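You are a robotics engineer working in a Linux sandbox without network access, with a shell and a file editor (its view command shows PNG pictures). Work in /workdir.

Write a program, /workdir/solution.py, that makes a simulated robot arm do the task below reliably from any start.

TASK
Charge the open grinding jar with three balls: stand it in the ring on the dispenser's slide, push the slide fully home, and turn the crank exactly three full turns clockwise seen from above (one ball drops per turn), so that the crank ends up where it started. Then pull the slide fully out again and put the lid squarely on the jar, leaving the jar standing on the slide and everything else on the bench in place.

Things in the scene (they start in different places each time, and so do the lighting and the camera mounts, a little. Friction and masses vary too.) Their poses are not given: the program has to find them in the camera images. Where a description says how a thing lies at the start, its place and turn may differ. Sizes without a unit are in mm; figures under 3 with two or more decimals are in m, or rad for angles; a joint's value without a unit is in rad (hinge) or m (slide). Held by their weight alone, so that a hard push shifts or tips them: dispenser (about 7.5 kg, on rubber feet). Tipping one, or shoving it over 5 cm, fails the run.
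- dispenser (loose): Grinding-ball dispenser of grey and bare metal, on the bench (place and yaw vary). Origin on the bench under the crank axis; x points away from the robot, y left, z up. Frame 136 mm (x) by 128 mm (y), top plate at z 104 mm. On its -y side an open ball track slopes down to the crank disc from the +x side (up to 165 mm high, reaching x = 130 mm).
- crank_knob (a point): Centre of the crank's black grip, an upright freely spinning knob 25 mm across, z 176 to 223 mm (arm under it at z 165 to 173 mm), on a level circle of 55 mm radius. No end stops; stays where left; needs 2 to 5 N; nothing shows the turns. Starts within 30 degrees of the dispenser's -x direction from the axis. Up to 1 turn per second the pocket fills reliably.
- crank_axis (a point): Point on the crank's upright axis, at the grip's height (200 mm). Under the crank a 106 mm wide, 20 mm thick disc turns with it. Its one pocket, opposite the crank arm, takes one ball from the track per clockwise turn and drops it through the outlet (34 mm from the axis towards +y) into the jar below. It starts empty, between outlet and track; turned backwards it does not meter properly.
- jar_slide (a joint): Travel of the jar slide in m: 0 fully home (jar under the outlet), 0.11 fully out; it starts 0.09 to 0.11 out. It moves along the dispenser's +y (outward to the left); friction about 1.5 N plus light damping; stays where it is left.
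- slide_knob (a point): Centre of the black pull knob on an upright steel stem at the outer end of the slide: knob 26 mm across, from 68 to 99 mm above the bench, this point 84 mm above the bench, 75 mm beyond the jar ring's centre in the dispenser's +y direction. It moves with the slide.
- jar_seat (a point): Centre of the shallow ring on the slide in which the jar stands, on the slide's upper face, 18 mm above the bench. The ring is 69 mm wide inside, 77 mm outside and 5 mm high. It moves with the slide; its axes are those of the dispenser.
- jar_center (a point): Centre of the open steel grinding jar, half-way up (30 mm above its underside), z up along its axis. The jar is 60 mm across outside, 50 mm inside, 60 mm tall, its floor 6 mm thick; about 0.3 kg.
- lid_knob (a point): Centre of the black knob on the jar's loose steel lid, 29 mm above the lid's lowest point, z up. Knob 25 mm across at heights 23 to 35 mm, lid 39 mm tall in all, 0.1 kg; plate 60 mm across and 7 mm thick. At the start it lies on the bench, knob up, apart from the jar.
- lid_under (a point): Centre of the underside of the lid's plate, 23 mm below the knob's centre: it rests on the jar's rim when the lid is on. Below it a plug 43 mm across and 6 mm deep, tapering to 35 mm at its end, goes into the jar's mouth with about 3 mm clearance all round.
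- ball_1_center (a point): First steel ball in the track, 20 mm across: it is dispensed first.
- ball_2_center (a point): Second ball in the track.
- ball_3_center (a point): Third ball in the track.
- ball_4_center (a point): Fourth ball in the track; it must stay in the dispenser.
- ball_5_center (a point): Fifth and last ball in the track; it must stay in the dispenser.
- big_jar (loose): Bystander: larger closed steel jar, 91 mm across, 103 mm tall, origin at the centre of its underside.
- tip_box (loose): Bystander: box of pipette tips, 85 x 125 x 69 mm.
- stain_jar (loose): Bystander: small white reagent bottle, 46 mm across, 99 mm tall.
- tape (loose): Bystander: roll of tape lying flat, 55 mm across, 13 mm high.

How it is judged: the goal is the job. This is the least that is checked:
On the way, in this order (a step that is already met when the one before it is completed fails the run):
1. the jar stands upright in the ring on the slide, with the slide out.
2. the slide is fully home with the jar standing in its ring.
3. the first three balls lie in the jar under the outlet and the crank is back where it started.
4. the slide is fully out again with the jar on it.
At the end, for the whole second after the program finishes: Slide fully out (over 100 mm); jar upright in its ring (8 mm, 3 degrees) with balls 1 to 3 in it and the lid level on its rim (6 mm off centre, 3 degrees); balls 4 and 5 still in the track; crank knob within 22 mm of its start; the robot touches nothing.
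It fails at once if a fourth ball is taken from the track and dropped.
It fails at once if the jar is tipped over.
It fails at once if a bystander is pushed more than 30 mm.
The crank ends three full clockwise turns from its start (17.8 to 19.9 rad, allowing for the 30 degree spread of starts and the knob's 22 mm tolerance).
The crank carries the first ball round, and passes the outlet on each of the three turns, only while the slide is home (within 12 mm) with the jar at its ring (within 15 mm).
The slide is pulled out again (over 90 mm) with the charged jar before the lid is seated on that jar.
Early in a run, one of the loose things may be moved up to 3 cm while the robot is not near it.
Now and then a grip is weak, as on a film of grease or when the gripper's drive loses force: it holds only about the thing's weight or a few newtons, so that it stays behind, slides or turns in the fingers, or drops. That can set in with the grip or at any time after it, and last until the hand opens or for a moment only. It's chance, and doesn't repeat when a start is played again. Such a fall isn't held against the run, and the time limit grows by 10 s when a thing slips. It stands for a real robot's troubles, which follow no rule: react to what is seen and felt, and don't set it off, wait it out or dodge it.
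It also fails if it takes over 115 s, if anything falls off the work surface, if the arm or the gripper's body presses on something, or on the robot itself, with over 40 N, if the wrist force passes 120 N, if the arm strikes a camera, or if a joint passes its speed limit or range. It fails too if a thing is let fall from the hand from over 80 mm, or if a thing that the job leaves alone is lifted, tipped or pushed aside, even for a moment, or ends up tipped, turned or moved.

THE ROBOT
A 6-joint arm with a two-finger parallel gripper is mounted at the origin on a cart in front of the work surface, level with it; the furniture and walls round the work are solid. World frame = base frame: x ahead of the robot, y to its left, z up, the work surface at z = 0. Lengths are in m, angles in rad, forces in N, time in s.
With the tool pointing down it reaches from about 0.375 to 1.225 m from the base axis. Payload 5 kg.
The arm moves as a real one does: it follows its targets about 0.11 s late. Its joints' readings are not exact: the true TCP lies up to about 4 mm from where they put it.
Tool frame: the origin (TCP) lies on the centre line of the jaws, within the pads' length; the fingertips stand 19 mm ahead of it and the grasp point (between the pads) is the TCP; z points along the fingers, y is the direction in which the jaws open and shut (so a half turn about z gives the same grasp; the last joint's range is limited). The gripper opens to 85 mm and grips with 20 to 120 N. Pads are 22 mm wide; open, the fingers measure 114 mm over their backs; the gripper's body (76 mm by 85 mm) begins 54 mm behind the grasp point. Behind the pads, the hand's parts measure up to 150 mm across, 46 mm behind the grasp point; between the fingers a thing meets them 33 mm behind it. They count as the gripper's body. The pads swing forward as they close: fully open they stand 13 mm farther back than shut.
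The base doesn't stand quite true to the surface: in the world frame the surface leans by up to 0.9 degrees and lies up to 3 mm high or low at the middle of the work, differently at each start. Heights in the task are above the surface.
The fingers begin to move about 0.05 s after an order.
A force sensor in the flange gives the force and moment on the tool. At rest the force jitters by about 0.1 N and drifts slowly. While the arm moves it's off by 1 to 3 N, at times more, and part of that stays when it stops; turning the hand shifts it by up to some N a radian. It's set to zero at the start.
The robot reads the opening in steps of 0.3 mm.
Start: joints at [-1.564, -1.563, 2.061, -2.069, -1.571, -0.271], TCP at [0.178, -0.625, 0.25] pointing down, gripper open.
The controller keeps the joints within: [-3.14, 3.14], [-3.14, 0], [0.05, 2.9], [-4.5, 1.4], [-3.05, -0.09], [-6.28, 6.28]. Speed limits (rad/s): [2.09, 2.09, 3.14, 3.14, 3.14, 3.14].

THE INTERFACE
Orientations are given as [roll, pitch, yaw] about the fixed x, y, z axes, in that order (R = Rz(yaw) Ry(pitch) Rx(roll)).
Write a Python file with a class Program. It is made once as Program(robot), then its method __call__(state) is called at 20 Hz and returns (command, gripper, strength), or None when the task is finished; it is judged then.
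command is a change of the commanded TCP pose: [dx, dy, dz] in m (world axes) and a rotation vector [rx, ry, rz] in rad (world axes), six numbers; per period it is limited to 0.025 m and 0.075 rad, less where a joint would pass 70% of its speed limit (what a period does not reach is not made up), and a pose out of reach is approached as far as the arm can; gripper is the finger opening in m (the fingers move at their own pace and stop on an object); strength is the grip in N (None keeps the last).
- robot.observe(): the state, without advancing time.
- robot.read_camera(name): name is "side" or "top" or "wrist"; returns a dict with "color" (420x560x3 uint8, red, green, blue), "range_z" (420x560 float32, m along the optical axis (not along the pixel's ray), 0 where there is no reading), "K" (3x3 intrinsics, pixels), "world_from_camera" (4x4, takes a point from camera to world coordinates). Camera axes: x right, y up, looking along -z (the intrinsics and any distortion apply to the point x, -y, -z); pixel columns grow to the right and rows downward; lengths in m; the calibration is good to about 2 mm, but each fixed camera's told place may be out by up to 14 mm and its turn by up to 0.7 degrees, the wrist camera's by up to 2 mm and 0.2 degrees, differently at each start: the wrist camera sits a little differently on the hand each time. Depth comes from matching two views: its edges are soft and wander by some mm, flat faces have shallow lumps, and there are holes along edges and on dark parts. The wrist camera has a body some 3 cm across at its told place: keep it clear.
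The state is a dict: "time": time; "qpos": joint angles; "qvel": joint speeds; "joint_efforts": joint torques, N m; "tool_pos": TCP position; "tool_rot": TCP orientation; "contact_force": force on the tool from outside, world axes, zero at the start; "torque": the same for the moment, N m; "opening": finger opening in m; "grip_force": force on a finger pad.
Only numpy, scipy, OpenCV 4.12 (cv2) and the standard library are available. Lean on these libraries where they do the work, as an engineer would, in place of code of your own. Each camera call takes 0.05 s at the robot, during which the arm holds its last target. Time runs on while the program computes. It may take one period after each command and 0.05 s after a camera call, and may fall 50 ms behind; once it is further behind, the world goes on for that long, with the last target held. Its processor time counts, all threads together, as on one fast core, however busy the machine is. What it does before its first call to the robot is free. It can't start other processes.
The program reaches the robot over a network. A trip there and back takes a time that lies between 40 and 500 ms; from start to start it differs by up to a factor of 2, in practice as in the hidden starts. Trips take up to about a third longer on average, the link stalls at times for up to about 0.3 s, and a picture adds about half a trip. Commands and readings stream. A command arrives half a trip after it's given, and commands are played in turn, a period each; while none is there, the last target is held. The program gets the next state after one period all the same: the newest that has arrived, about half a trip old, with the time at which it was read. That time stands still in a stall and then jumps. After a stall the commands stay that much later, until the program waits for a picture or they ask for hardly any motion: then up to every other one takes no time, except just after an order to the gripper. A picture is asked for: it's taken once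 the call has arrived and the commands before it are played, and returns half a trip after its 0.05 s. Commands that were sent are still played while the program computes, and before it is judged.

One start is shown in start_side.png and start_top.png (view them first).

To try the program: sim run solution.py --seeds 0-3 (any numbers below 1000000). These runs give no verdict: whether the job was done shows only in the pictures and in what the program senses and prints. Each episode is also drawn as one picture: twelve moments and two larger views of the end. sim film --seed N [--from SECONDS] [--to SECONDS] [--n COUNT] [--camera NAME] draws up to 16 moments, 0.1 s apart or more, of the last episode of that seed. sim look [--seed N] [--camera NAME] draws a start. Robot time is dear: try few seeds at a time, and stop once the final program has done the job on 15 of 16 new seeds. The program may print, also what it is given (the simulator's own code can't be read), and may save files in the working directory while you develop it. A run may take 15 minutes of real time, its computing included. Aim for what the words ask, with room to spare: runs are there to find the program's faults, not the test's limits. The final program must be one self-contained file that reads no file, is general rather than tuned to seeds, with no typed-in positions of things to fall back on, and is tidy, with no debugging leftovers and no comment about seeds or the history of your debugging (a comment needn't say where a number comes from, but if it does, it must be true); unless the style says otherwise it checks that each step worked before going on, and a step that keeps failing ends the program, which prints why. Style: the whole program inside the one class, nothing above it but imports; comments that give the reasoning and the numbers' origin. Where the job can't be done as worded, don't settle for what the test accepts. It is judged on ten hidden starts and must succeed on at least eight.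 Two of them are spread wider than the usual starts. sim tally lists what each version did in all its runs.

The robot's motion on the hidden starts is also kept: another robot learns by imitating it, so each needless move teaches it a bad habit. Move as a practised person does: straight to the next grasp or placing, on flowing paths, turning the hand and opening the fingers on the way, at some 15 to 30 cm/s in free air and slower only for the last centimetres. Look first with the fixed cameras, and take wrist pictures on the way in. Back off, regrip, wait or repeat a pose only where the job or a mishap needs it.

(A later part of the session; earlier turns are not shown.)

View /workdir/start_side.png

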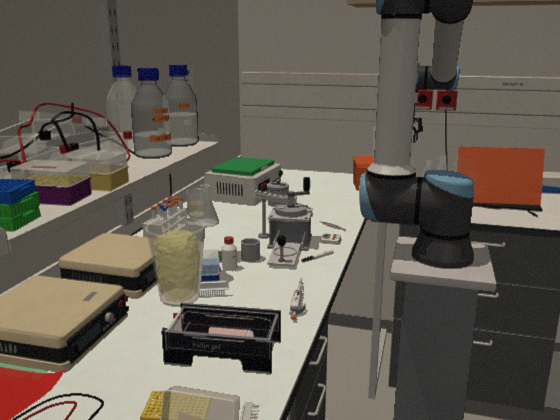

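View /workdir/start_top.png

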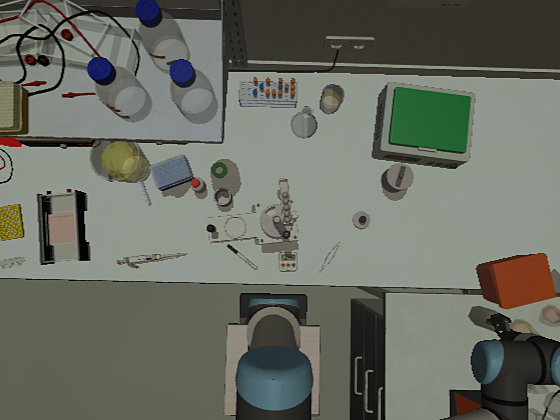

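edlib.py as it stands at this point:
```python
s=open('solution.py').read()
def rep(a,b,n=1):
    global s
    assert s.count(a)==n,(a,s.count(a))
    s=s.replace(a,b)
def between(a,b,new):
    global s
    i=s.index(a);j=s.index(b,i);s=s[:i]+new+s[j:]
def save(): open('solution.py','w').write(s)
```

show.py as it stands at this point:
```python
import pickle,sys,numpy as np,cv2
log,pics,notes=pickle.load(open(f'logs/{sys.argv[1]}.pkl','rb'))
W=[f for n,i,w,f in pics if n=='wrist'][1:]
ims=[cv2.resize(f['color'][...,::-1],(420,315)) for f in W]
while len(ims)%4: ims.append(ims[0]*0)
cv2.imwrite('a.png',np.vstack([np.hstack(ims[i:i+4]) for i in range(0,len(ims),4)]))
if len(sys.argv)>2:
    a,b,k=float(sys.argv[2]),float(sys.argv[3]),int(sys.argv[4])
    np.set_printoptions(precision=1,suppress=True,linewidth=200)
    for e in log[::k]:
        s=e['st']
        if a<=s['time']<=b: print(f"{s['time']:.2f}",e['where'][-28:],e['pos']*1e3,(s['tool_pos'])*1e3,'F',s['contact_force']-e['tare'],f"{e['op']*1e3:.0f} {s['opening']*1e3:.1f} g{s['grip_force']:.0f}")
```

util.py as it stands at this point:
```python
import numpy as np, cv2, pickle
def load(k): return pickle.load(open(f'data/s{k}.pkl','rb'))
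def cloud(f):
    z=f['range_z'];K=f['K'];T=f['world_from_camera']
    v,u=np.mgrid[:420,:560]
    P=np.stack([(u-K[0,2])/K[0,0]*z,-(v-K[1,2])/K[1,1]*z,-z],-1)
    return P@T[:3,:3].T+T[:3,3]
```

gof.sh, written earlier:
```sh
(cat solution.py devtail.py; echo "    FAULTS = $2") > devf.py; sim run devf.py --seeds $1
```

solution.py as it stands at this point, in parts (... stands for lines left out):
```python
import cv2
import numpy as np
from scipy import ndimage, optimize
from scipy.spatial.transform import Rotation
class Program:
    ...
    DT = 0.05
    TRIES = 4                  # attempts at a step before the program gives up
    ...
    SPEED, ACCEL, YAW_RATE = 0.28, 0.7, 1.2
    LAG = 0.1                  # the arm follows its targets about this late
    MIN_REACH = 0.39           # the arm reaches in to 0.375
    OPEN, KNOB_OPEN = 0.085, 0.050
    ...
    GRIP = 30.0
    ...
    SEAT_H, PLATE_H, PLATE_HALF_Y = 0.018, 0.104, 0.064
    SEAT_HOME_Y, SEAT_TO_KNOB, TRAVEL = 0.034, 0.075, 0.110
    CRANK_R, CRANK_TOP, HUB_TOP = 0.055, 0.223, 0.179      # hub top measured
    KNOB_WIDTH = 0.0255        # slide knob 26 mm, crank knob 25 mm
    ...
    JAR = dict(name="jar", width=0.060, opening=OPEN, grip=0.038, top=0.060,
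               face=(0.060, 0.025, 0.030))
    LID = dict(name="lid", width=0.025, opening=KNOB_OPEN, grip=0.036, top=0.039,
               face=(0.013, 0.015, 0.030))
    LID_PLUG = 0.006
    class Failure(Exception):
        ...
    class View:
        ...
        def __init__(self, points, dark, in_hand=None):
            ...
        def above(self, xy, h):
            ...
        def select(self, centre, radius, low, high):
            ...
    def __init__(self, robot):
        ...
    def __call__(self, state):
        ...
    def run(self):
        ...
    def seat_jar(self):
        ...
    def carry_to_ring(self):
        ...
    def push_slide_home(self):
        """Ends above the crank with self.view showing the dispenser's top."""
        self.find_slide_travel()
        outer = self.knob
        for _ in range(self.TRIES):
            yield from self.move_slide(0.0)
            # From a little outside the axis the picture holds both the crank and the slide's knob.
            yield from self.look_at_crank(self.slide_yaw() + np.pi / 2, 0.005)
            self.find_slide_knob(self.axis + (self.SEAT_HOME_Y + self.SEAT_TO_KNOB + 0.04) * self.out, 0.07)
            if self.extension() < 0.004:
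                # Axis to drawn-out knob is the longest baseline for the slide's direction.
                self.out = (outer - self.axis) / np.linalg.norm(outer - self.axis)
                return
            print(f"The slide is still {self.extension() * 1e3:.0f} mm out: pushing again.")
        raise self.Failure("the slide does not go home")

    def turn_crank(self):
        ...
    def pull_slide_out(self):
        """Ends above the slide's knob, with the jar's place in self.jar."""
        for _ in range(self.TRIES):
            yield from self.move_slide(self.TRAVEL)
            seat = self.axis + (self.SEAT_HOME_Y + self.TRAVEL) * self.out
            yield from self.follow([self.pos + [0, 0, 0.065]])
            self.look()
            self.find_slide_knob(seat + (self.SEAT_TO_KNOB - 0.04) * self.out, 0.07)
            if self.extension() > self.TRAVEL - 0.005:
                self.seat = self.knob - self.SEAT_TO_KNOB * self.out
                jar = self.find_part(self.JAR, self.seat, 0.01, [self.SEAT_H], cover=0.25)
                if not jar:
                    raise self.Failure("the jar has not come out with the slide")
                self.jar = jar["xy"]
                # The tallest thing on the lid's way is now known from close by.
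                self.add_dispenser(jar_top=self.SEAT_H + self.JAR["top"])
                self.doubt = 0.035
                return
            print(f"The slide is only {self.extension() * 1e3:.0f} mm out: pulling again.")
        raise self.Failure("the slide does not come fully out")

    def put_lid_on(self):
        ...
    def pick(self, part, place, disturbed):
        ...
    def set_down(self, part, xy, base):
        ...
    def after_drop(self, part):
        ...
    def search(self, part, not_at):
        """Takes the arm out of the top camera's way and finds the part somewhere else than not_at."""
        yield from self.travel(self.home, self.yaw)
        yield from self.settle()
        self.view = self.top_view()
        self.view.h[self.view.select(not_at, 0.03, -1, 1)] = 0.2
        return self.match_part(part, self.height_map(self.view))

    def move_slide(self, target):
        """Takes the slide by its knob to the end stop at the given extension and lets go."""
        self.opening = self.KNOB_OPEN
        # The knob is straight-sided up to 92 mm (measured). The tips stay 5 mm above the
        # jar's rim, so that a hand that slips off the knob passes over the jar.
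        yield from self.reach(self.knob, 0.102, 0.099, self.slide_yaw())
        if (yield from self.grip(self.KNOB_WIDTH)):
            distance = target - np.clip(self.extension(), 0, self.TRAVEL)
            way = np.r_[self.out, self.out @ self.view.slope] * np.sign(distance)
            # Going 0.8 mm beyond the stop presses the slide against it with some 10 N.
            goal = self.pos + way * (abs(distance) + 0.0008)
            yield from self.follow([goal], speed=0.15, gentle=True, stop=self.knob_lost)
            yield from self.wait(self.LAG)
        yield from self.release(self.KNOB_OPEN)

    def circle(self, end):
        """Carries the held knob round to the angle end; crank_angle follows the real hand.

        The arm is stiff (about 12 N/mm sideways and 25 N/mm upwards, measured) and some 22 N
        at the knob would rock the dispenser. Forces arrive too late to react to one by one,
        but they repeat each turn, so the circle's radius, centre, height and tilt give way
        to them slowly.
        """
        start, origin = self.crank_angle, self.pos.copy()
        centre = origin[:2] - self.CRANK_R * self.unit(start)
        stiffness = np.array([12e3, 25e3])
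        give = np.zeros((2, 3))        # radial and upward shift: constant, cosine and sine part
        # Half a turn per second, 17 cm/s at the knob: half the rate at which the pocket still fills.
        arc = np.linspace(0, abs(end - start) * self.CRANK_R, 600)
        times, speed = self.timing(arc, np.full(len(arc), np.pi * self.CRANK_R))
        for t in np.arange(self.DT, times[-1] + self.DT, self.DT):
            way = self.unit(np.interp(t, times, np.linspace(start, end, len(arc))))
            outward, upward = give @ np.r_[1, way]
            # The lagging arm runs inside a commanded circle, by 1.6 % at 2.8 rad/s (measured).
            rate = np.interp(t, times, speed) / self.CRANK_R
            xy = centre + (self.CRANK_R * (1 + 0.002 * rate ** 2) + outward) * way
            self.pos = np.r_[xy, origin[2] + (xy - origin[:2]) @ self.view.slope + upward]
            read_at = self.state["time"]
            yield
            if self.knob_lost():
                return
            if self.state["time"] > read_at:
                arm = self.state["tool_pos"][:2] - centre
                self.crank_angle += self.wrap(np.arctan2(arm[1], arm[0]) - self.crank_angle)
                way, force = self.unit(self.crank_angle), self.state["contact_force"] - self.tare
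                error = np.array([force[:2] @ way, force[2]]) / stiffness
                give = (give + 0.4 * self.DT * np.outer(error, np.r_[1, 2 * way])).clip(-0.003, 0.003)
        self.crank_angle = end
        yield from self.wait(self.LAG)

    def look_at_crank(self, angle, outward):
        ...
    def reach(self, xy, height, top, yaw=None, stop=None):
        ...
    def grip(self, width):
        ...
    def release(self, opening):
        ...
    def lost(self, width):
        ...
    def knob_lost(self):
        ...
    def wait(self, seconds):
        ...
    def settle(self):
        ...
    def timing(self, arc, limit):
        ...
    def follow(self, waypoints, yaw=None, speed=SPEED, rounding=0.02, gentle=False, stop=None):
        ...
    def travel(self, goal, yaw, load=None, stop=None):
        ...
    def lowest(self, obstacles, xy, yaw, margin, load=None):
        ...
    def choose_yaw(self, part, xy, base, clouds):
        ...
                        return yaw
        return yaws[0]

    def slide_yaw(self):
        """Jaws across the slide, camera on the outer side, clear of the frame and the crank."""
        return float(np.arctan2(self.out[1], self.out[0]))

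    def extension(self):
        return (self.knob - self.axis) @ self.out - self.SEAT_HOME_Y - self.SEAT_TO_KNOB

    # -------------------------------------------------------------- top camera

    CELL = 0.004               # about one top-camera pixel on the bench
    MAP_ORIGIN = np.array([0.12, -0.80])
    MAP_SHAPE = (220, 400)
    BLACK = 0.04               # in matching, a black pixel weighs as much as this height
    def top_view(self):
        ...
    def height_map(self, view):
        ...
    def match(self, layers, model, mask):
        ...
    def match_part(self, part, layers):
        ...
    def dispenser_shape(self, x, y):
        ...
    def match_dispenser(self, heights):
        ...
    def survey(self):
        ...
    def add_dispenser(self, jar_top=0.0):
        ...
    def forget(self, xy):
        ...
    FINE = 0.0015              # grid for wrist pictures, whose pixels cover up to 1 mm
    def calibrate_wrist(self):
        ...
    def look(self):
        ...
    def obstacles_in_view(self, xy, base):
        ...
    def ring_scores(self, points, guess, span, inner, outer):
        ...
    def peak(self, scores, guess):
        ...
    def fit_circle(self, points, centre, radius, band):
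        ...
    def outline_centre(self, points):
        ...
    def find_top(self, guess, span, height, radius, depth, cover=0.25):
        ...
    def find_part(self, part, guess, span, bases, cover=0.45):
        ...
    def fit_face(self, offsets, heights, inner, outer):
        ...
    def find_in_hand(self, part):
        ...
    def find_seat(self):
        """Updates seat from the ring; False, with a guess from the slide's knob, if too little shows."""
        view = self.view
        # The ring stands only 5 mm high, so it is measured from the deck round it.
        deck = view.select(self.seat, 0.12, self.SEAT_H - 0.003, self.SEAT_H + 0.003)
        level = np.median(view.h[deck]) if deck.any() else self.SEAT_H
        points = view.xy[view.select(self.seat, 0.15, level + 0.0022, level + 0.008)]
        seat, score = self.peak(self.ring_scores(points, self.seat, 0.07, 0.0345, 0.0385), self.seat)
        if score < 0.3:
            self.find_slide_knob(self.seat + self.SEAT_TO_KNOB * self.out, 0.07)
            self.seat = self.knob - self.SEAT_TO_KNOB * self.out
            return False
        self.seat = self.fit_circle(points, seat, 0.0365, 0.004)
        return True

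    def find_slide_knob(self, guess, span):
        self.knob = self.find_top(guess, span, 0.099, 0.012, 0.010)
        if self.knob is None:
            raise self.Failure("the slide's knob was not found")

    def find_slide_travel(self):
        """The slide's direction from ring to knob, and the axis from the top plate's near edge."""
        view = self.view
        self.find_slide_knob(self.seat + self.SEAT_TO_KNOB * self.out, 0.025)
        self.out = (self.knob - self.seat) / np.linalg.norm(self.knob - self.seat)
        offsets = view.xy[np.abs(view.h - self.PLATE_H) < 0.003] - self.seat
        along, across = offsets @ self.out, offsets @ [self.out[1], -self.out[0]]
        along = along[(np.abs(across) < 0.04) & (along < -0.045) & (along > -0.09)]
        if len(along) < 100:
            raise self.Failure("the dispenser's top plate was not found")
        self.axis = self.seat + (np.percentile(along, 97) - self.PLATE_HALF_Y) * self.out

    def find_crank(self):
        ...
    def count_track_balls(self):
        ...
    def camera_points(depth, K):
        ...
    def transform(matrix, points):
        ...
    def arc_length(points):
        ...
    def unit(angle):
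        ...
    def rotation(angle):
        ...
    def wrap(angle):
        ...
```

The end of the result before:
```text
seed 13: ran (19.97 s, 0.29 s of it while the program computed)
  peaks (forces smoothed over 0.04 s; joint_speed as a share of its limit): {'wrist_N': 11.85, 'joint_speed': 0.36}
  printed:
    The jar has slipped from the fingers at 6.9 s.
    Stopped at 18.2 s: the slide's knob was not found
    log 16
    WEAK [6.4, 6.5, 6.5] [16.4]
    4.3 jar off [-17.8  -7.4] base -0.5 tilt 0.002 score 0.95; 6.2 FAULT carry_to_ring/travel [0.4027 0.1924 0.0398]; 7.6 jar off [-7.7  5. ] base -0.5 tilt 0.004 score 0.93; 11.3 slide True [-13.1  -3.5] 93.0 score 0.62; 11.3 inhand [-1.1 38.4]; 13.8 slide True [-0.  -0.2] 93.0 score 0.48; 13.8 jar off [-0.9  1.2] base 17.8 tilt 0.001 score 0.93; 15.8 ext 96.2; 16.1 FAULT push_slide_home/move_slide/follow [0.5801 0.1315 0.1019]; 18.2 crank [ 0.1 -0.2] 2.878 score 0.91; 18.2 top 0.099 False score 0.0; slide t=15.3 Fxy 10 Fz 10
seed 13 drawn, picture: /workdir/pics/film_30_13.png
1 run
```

```bash
cd /workdir; cat > ed6.py <<'E'
from edlib import *
rep('''            self.find_slide_knob(self.axis + (self.SEAT_HOME_Y + self.SEAT_TO_KNOB + 0.04) * self.out, 0.07)
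            if self.extension() < 0.004:''','''            if not self.find_slide_knob(self.knob_at(0.02), 0.04):
                yield from self.look_for_slide_knob()
            if self.extension() < 0.004:''')
rep('''            seat = self.axis + (self.SEAT_HOME_Y + self.TRAVEL) * self.out
''','')
rep('''            self.find_slide_knob(seat + (self.SEAT_TO_KNOB - 0.04) * self.out, 0.07)
''','''            if not self.find_slide_knob(self.knob_at(self.TRAVEL - 0.02), 0.04):
                yield from self.look_for_slide_knob()
''')
between("    def move_slide","    def circle",'''    def move_slide(self, target):
        """Takes the slide by its knob to the end stop at the given extension and lets go."""
        self.opening = self.KNOB_OPEN
        for _ in range(self.TRIES):
            # The knob is straight-sided up to 92 mm (measured). The tips stay 5 mm above the
            # jar's rim, so that a hand that slips off the knob passes over the jar.
            yield from self.reach(self.knob, 0.102, 0.099, self.slide_yaw())
            held = yield from self.grip(self.KNOB_WIDTH)
            if held:
                # Going 0.8 mm beyond the stop presses the slide against it with some 10 N.
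                distance = target - np.clip(self.extension(), 0, self.TRAVEL) + (0.0008 if target else -0.0008)
                goal = self.pos + distance * np.r_[self.out, self.out @ self.view.slope]
                held = yield from self.follow([goal], speed=0.15, gentle=True, stop=self.knob_lost)
                yield from self.wait(self.LAG)
            yield from self.release(self.KNOB_OPEN)
            if held:
                return
            print("The fingers have no hold on the slide's knob: taking it again.")
            yield from self.look_for_slide_knob()
        raise self.Failure("the slide's knob keeps slipping from the fingers")

    def look_for_slide_knob(self):
        """Finds the knob from a place where its whole travel is in the picture."""
        goal = self.view.above(self.knob_at(0.04), 0.18)
        corner = np.r_[self.pos[:2], 0.15] if self.pos[2] < goal[2] else np.r_[goal[:2], self.pos[2]]
        yield from self.follow([corner, goal], rounding=0.012)
        self.look()
        if not self.find_slide_knob(self.knob_at(self.TRAVEL / 2), 0.07):
            raise self.Failure("the slide's knob was not found")

''')
rep('''    def extension(self):
        return (self.knob - self.axis) @ self.out - self.SEAT_HOME_Y - self.SEAT_TO_KNOB
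''','''    def knob_at(self, extension):
        return self.axis + (self.SEAT_HOME_Y + self.SEAT_TO_KNOB + extension) * self.out

    def extension(self):
        """How far the slide was out when its knob was last seen."""
        return (self.knob - self.knob_at(0.0)) @ self.out
''')
between("    def find_slide_knob","    def find_slide_travel",'''    def find_slide_knob(self, guess, span):
        """Updates knob; False if it is not in the picture."""
        knob = self.find_top(guess, span, 0.099, 0.012, 0.010, cover=0.4)
        if knob is not None:
            self.knob = knob
        return knob is not None

''')
rep('''            self.find_slide_knob(self.seat + self.SEAT_TO_KNOB * self.out, 0.07)
            self.seat = self.knob - self.SEAT_TO_KNOB * self.out
''','''            if self.find_slide_knob(self.seat + self.SEAT_TO_KNOB * self.out, 0.07):
                self.seat = self.knob - self.SEAT_TO_KNOB * self.out
''')
rep('''        self.find_slide_knob(self.seat + self.SEAT_TO_KNOB * self.out, 0.025)
''','''        if not self.find_slide_knob(self.seat + self.SEAT_TO_KNOB * self.out, 0.025):
            raise self.Failure("the slide's knob was not found")
''')
save()
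E
python3 ed6.py
sh gof.sh 13-13 "[('push_slide_home/move_slide/follow',6,4,.032),('circle',55,5,.032),('pull_slide_out/move_slide/follow',8,4,.032),('put_lid_on/travel',14,4,.034)]"
```

```text
seed 13: ran (56.01 s, 0.67 s of it while the program computed)
  peaks (forces smoothed over 0.04 s; joint_speed as a share of its limit): {'wrist_N': 29.15, 'joint_speed': 0.41}
  printed:
    The fingers have no hold on the slide's knob: taking it again.
    The crank is 9.13 rad short: taking it again.
    The fingers have no hold on the slide's knob: taking it again.
    The lid has slipped from the fingers at 44.6 s.
    Done at 54.2 s: three balls dispensed, slide out, lid on.
    log 17
    WEAK [13.0, 13.1, 23.5] [44.6]
    4.5 jar off [-17.8  -7.4] base -0.5 tilt 0.004 score 0.95; 8.0 slide True [-13.   -3.5] 93.0 score 0.62; 8.0 inhand [-0.3 38.5]; 10.6 slide True [-0.1 -0.2] 93.0 score 0.49; 10.6 jar off [-0.7  0.9] base 17.7 tilt 0.001 score 0.91; 12.4 ext 96.1; 12.7 FAULT push_slide_home/move_slide/follow [0.5802 0.1314 0.1019]; 15.9 ext 71.5; 18.6 crank [0.5 0.5] 2.891 score 0.91; 18.6 ext -0.1; 23.1 FAULT circle [ 0.6247 -0.001   0.2021]; 24.6 crank [-0.1  0.2] -6.824 score 0.84; 30.9 crank [ 0.2 -0.2] -15.943 score 0.91; 33.5 ext -0.1; 33.9 FAULT pull_slide_out/move_slide/follow [0.5806 0.1195 0.1029]; 37.0 ext 39.1; 38.9 ext 109.5; 38.9 jar off [-0.8  0.8] base 17.3 tilt 0.004 score 0.92; 41.4 lid off [  3.4 -26.6] base -0.1 tilt 0.002 score 0.94; 44.1 FAULT put_lid_on/travel [ 0.5523 -0.232   0.1715]; 46.9 lid off [-13.3 -31.3] base -0.1 tilt 0.002 score 0.97; 52.2 jar off [ 0.9 -0.5] base 18.0 tilt 0.009 score 0.63; 52.2 inhand [ 1.2 36.6]; 54.2 lid off [-0.  -0.3] base 72.2 tilt 0.001 score 0.93; slide t=11.9 Fxy 12 Fz 11; slide t=15.4 Fxy 13 Fz 15; circle t=20.3 Fxy 5 Fz 3 | Fxy 19 Fz 22 | Fxy 4 Fz 4; circle t=26.6 Fxy 8 Fz 7 | Fxy 7 Fz 13 | Fxy 4 Fz 3; slide t=33.0 Fxy 9 Fz 12; slide t=36.6 Fxy 14 Fz 5
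seed 13 drawn, picture: /workdir/pics/film_31_13.png
1 run
```

```bash
cd /workdir; python3 show.py 17; sim film --seed 13 --from 43.8 --to 47 --n 8 --camera side
```

View /workdir/a.png

```text
picture: /workdir/pics/part_0_13.png
```

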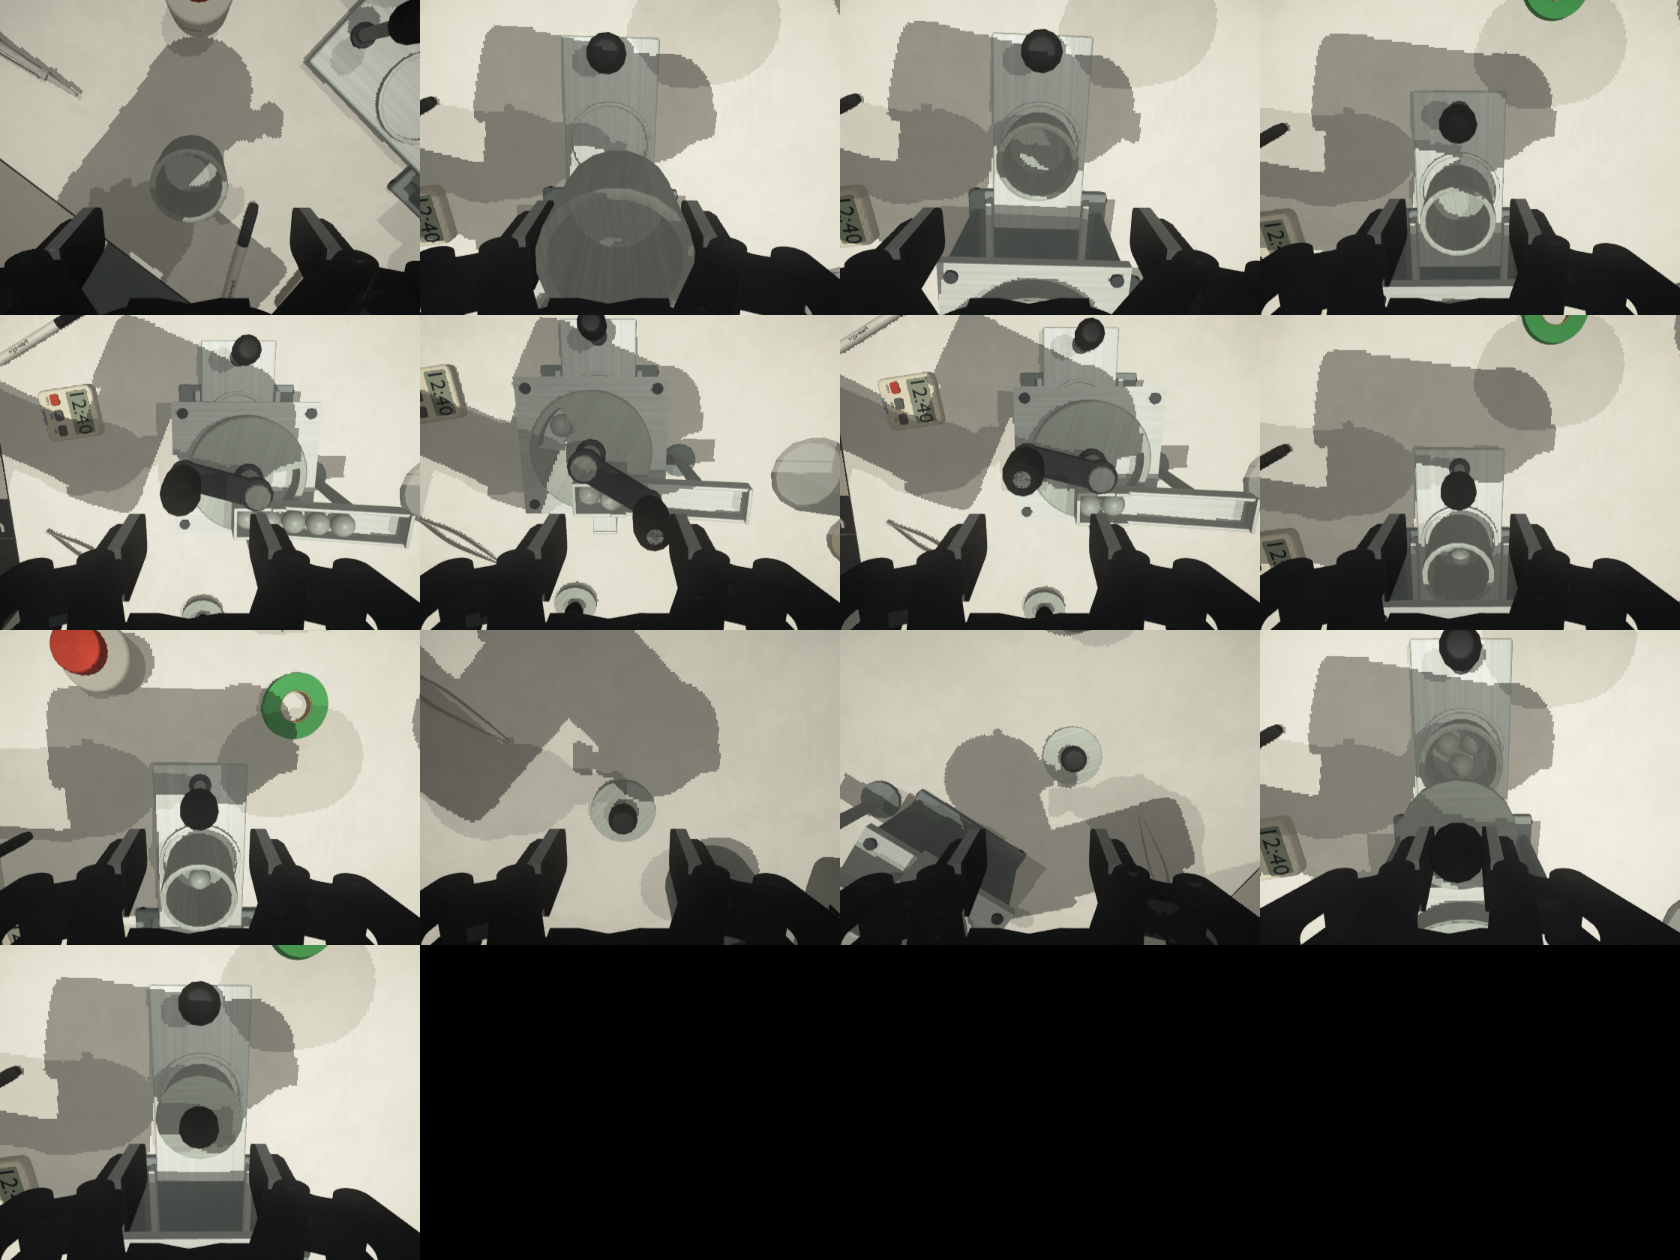

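```bash
cd /workdir; cat >> devtail.py <<'E'
    OFFS = {}
    def set_down(s, part, xy, base):
        d = s.OFFS.pop(part['name'], 0)
        return (yield from super().set_down(part, xy + d * s.unit(.7), base))
E
sh gof.sh 48-48 "[]; OFFS={'jar':.007,'lid':.011}"; sh gof.sh 45-45 "[('carry_to_ring/travel',14,5,.066),('put_lid_on/travel',30,4,.034)]"
```

```text
seed 48: ran (49.73 s, 0.42 s of it while the program computed)
  peaks (forces smoothed over 0.04 s; joint_speed as a share of its limit): {'wrist_N': 30.87, 'joint_speed': 0.5}
  printed:
    The jar does not stand in the ring: taking it again.
    The lid does not sit squarely: taking it again.
    Done at 48.0 s: three balls dispensed, slide out, lid on.
    log 18
    3.2 jar off [ 6.5 19.9] base -0.3 tilt 0.001 score 0.97; 8.5 slide True [-14.3  19.2] 87.0 score 0.78; 8.5 inhand [ 0.1 37.8]; 11.2 slide True [0.4 1.2] 87.0 score 0.35; 11.2 jar off [2.  3.2] base 20.3 tilt 0.091 score 0.97; 12.0 jar off [1.9 3.6] base 20.2 tilt 0.089 score 0.97; 14.8 slide True [-0.8 -0.5] 87.0 score 0.57; 14.8 inhand [-2.2 36.3]; 17.2 slide True [ 0.1 -2.8] 87.0 score 0.47; 17.2 jar off [0.6 5.2] base 18.0 tilt 0.004 score 0.97; 19.0 ext 97.6; 21.8 crank [-0.2  1.4] 3.562 score 0.91; 21.8 ext -0.1; 30.8 crank [0.6 0.1] -15.288 score 0.92; 33.4 ext -0.2; 35.6 ext 108.0; 35.6 jar off [0.9 4.3] base 17.4 tilt 0.007 score 0.76; 36.9 lid off [-15.3  15. ] base 0.0 tilt 0.003 score 0.97; 40.5 jar off [ 1.  -0.5] base 18.2 tilt 0.013 score 0.58; 40.5 inhand [ 0.1 36.2]; 42.5 lid off [18.6  8.3] base 78.2 tilt 0.007 score 0.88; 43.5 lid off [18.7 10. ] base 78.4 tilt 0.014 score 0.95; 46.0 jar off [1.1 1.8] base 18.2 tilt 0.009 score 0.61; 46.0 inhand [ 0.3 35.9]; 48.0 lid off [-0.3 -0.5] base 72.4 tilt 0.002 score 0.94; slide t=18.6 Fxy 19 Fz 25; circle t=23.6 Fxy 13 Fz 13 | Fxy 7 Fz 6 | Fxy 5 Fz 4; slide t=33.0 Fxy 13 Fz 9
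seed 48 drawn, picture: /workdir/pics/film_32_48.png
1 run
seed 45: ran (15.12 s, 0.49 s of it while the program computed)
  peaks (forces smoothed over 0.04 s; joint_speed as a share of its limit): {'wrist_N': 12.64, 'joint_speed': 0.36}
  printed:
    The jar has slipped from the fingers at 8.1 s.
    The jar is not where it was expected: looking from above.
    Stopped at 13.2 s: no upright jar is to be seen on the bench
    log 19
    WEAK [7.8, 7.8, 7.9] [8.1]
    4.5 jar off [-17.2  13.7] base -0.7 tilt 0.005 score 0.93; 7.4 FAULT carry_to_ring/travel [0.4549 0.1367 0.1286]; 8.9 jar None score 0.29
seed 45 drawn, picture: /workdir/pics/film_33_45.png
1 run
```

```bash
cd /workdir; python3 show.py 19; sim film --seed 45 --from 7.4 --to 8.6 --n 8 --camera side
```

View /workdir/a.png

```text
picture: /workdir/pics/part_1_45.png
```

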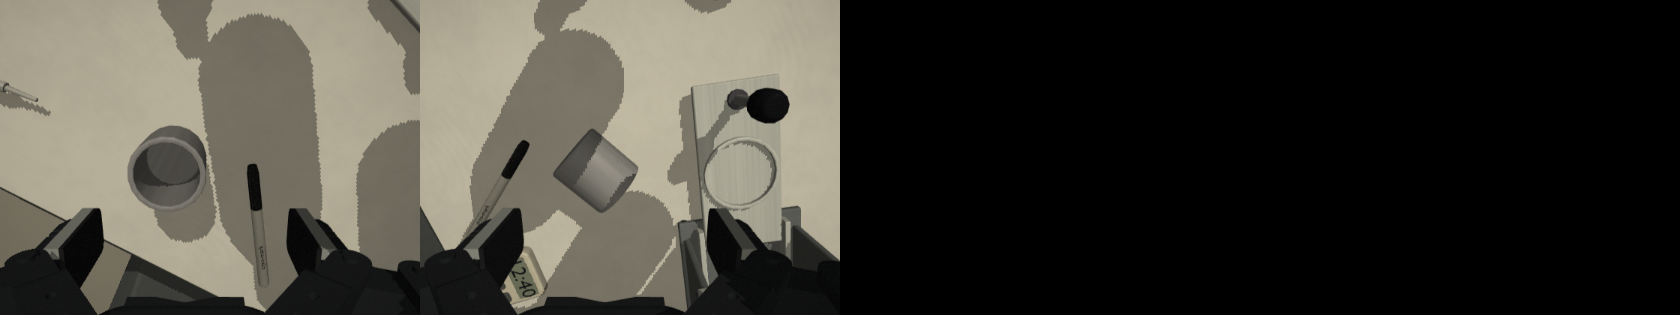

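```bash
cd /workdir; python3 show.py 11 5.9 8.8 2 | cut -c1-150; python3 - <<'E'
import pickle,numpy as np
for k in range(4,16):
    log,_,_=pickle.load(open(f'logs/{k}.pkl','rb'))
    g=[(round(e['st']['time'],1),round(e['st']['grip_force'])) for a,e in zip(log[:-16],log[16:]) if a['op']==0 and e['op']==0 and e['st']['grip_force']<24]
    print(k,g[:10],round(max(e['cpu'] for e in log[1:]),3))
E
```

```text
5.92 seat_jar/pick/reach/follow [509.7 248.9  39.9] [510.5 249.2  73.9] F [nan nan nan] 85 84.9 g0
6.00 seat_jar/pick/reach/follow [509.6 248.9  37.5] [509.9 249.   60.6] F [nan nan nan] 85 84.9 g0
6.12 seat_jar/pick/grip [509.6 248.9  36.9] [509.7 248.9  48.6] F [0. 0. 0.] 0 84.9 g0
6.22 seat_jar/pick/grip [509.6 248.9  36.9] [509.6 248.9  42.5] F [ 0.1 -0.4 -0. ] 0 84.9 g0
6.31 seat_jar/pick/grip [509.6 248.9  36.9] [509.5 248.9  39.2] F [ 0.1 -0.4 -0.4] 0 84.9 g0
6.42 seat_jar/pick/grip [509.6 248.9  36.9] [509.6 248.9  37.4] F [ 0.2  0.1 -0.2] 0 81.6 g0
6.51 seat_jar/pick/grip [509.6 248.9  36.9] [509.6 248.9  37. ] F [ 0.2 -0.2 -0.1] 0 69.4 g0
6.62 /carry_to_ring/travel/follow [509.6 248.9  37.8] [509.9 248.9  37.2] F [-1.4 -0.3  6. ] 0 59.0 g31
6.70 /carry_to_ring/travel/follow [509.6 248.9  44.7] [510.  248.9  37.2] F [-0.8 -0.8  6.4] 0 59.0 g31
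6.83 /carry_to_ring/travel/follow [509.7 248.8  58.4] [510.  248.9  37.2] F [-0.6 -0.4  6.2] 0 59.0 g31
6.91 /carry_to_ring/travel/follow [510.  248.   79.1] [509.9 248.9  37.3] F [ 0.9  0.1 -1.9] 0 59.0 g33
7.03 /carry_to_ring/travel/follow [512.6 242.8 102.5] [509.2 248.8  40.5] F [ 1.   0.6 -5.6] 0 59.0 g33
7.12 /carry_to_ring/travel/follow [519.3 229.  121.3] [509.1 248.7  48.9] F [ 0.2  0.7 -6.2] 0 59.0 g33
7.22 /carry_to_ring/travel/follow [528.9 209.2 138.1] [509.4 248.4  66.2] F [ 0.   1.5 -5. ] 0 59.0 g33
7.32 /carry_to_ring/travel/follow [539.2 187.9 152.7] [510.7 246.2  86.1] F [ 1.6  0.8 -5.4] 0 59.0 g33
7.39 /carry_to_ring/travel/follow [550.6 164.5 162.1] [513.5 240.9 102.2] F [ 1.   0.4 -3.3] 0 59.0 g33
7.53 /carry_to_ring/travel/follow [562.6 139.9 166.7] [523.2 221.  127.1] F [ 0.4  0.5 -3.2] 0 59.0 g33
7.62 /carry_to_ring/travel/follow [574.6 115.1 170.2] [531.6 204.6 141.3] F [ 0.9 -0.2 -2.3] 0 57.9 g41
7.71 /carry_to_ring/travel/follow [585.   93.6 173.2] [536.5 193.3 148.6] F [-1.3  1.4 -4.3] 0 57.9 g41
7.80 /carry_to_ring/travel/follow [592.5  78.2 175.3] [545.6 174.8 157.5] F [-1.6  0.9 -2.6] 0 57.9 g41
7.92 /carry_to_ring/travel/follow [597.   69.  176.5] [560.2 145.2 165.3] F [ 1.   1.  -1.7] 0 57.9 g41
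8.01 /carry_to_ring/travel/follow [598.5  65.9 177. ] [570.1 124.7 168.5] F [-0.1 -0.3 -3.1] 0 57.9 g41
8.53 o_ring/set_down/reach/follow [597.6  66.1 173.8] [598.2  66.1 176.7] F [-0.1 -0.9 -3.5] 0 57.9 g41
8.62 o_ring/set_down/reach/follow [595.2  66.4 164.4] [598.2  66.  176.7] F [ 0.1 -0.6 -3.6] 0 57.9 g41
8.72 o_ring/set_down/reach/follow [591.   67.1 148.6] [598.2  66.  176.5] F [-0.4 -0.6 -3.8] 0 57.9 g41
4 [] 0.14
5 [] 0.208
6 [] 0.349
7 [] 0.207
8 [] 0.107
9 [] 0.125
10 [] 0.208
11 [] 0.234
12 [] 0.242
13 [] 0.19
14 [] 0.153
15 [] 0.131
```

```bash
cd /workdir; for s in $(seq 52 211); do p=$(sim look --seed $s --camera top | awk '{print $2}'); mv $p looks/$s.png; done
cat > t7.py <<'E'
from util import *
import glob
f=load(0)['top'];ref=cv2.cvtColor(f['color'],cv2.COLOR_RGB2GRAY);K=f['K'];T=f['world_from_camera']
def w(u,v,z):
    d=T[:3,:3]@[(u-K[0,2])/K[0,0],-(v-K[1,2])/K[1,1],-1];return (T[:3,3]+d*(z-T[2,3])/d[2])[:2]
P=cloud(f);m=(P[...,2]>.33)&(P[...,2]<.40)&(P[...,0]>.6)&(P[...,0]<.8)&(P[...,1]>.1)&(P[...,1]<.3);c=np.percentile(P[m][:,:2],.5,axis=0);print('corner',c)
edge=lambda g:cv2.GaussianBlur(cv2.Canny(g,30,80),(0,0),1.5).astype('f4')
tpl=edge(ref)[60:150,130:240]
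out=[]
for s in range(12,212):
    im=cv2.imread(f'looks/{s}.png');g=im.max(2)
    r=cv2.matchTemplate(edge(cv2.cvtColor(im,cv2.COLOR_BGR2GRAY))[35:175,105:265],tpl,cv2.TM_CCOEFF_NORMED);dv,du=np.array(np.unravel_index(r.argmax(),r.shape))-25
    sh=g/cv2.dilate(g,np.ones((13,13))).clip(1);b=cv2.morphologyEx((sh<.3).astype('u1'),cv2.MORPH_OPEN,np.ones((4,4)))
    n,l,st,ce=cv2.connectedComponentsWithStats(b);B=[ce[i]-[du,dv] for i in range(1,n) if 15<st[i,4]<160 and 150<ce[i][0]<400 and 150<ce[i][1]<270]
    best=[(abs(np.linalg.norm(w(*a,.09)-w(*b,.21))-.217),w(*a,.09),w(*b,.21)) for a in B for b in B if -.3<w(*b,.21)[1]<.08 and w(*a,.09)[1]-w(*b,.21)[1]>.16 and -.03<w(*a,.09)[0]-w(*b,.21)[0]<.14]
    if best and min(best,key=lambda x:x[0])[0]<.04:
        _,k,cr=min(best,key=lambda x:x[0]);out.append((np.linalg.norm((c-k).clip(0)),s,k.round(3),cr.round(3)))
out.sort(key=lambda x:x[0]);print(len(out));[print(o) for o in out[:12]];print(np.min([o[3] for o in out],0),np.max([o[3] for o in out],0))
ims=[cv2.resize(cv2.imread(f'looks/{o[1]}.png')[110:300,150:450],None,fx=1.3,fy=1.3) for o in out[:12]]
cv2.imwrite('a.png',np.vstack([np.hstack(ims[i:i+4]) for i in range(0,12,4)]))
E
python3 t7.py
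```

View /workdir/a.png

```text
corner [0.7037818  0.14414049]
56
(np.float64(0.05568754438763612), 88, array([0.648, 0.18 ]), array([0.564, 0.003]))
(np.float64(0.06410888723444452), 128, array([0.64 , 0.152]), array([ 0.601, -0.079]))
(np.float64(0.07195032826585349), 52, array([0.635, 0.124]), array([ 0.549, -0.083]))
(np.float64(0.07342126150385063), 209, array([0.641, 0.106]), array([ 0.537, -0.071]))
(np.float64(0.0808055576311082), 57, array([0.623, 0.186]), array([0.531, 0.012]))
(np.float64(0.08440250689186078), 45, array([0.656, 0.075]), array([ 0.568, -0.098]))
(np.float64(0.09382322909512539), 117, array([0.659, 0.062]), array([ 0.556, -0.141]))
(np.float64(0.0954811280353613), 118, array([0.609, 0.129]), array([ 0.561, -0.08 ]))
(np.float64(0.0959490442661945), 62, array([0.609, 0.13 ]), array([ 0.546, -0.068]))
(np.float64(0.09691537422690953), 27, array([0.613, 0.111]), array([ 0.518, -0.061]))
(np.float64(0.09837593509459942), 124, array([0.675, 0.05 ]), array([ 0.575, -0.159]))
(np.float64(0.0992838708822931), 131, array([0.611, 0.109]), array([ 0.544, -0.072]))
[ 0.43  -0.249] [0.661 0.027]
```

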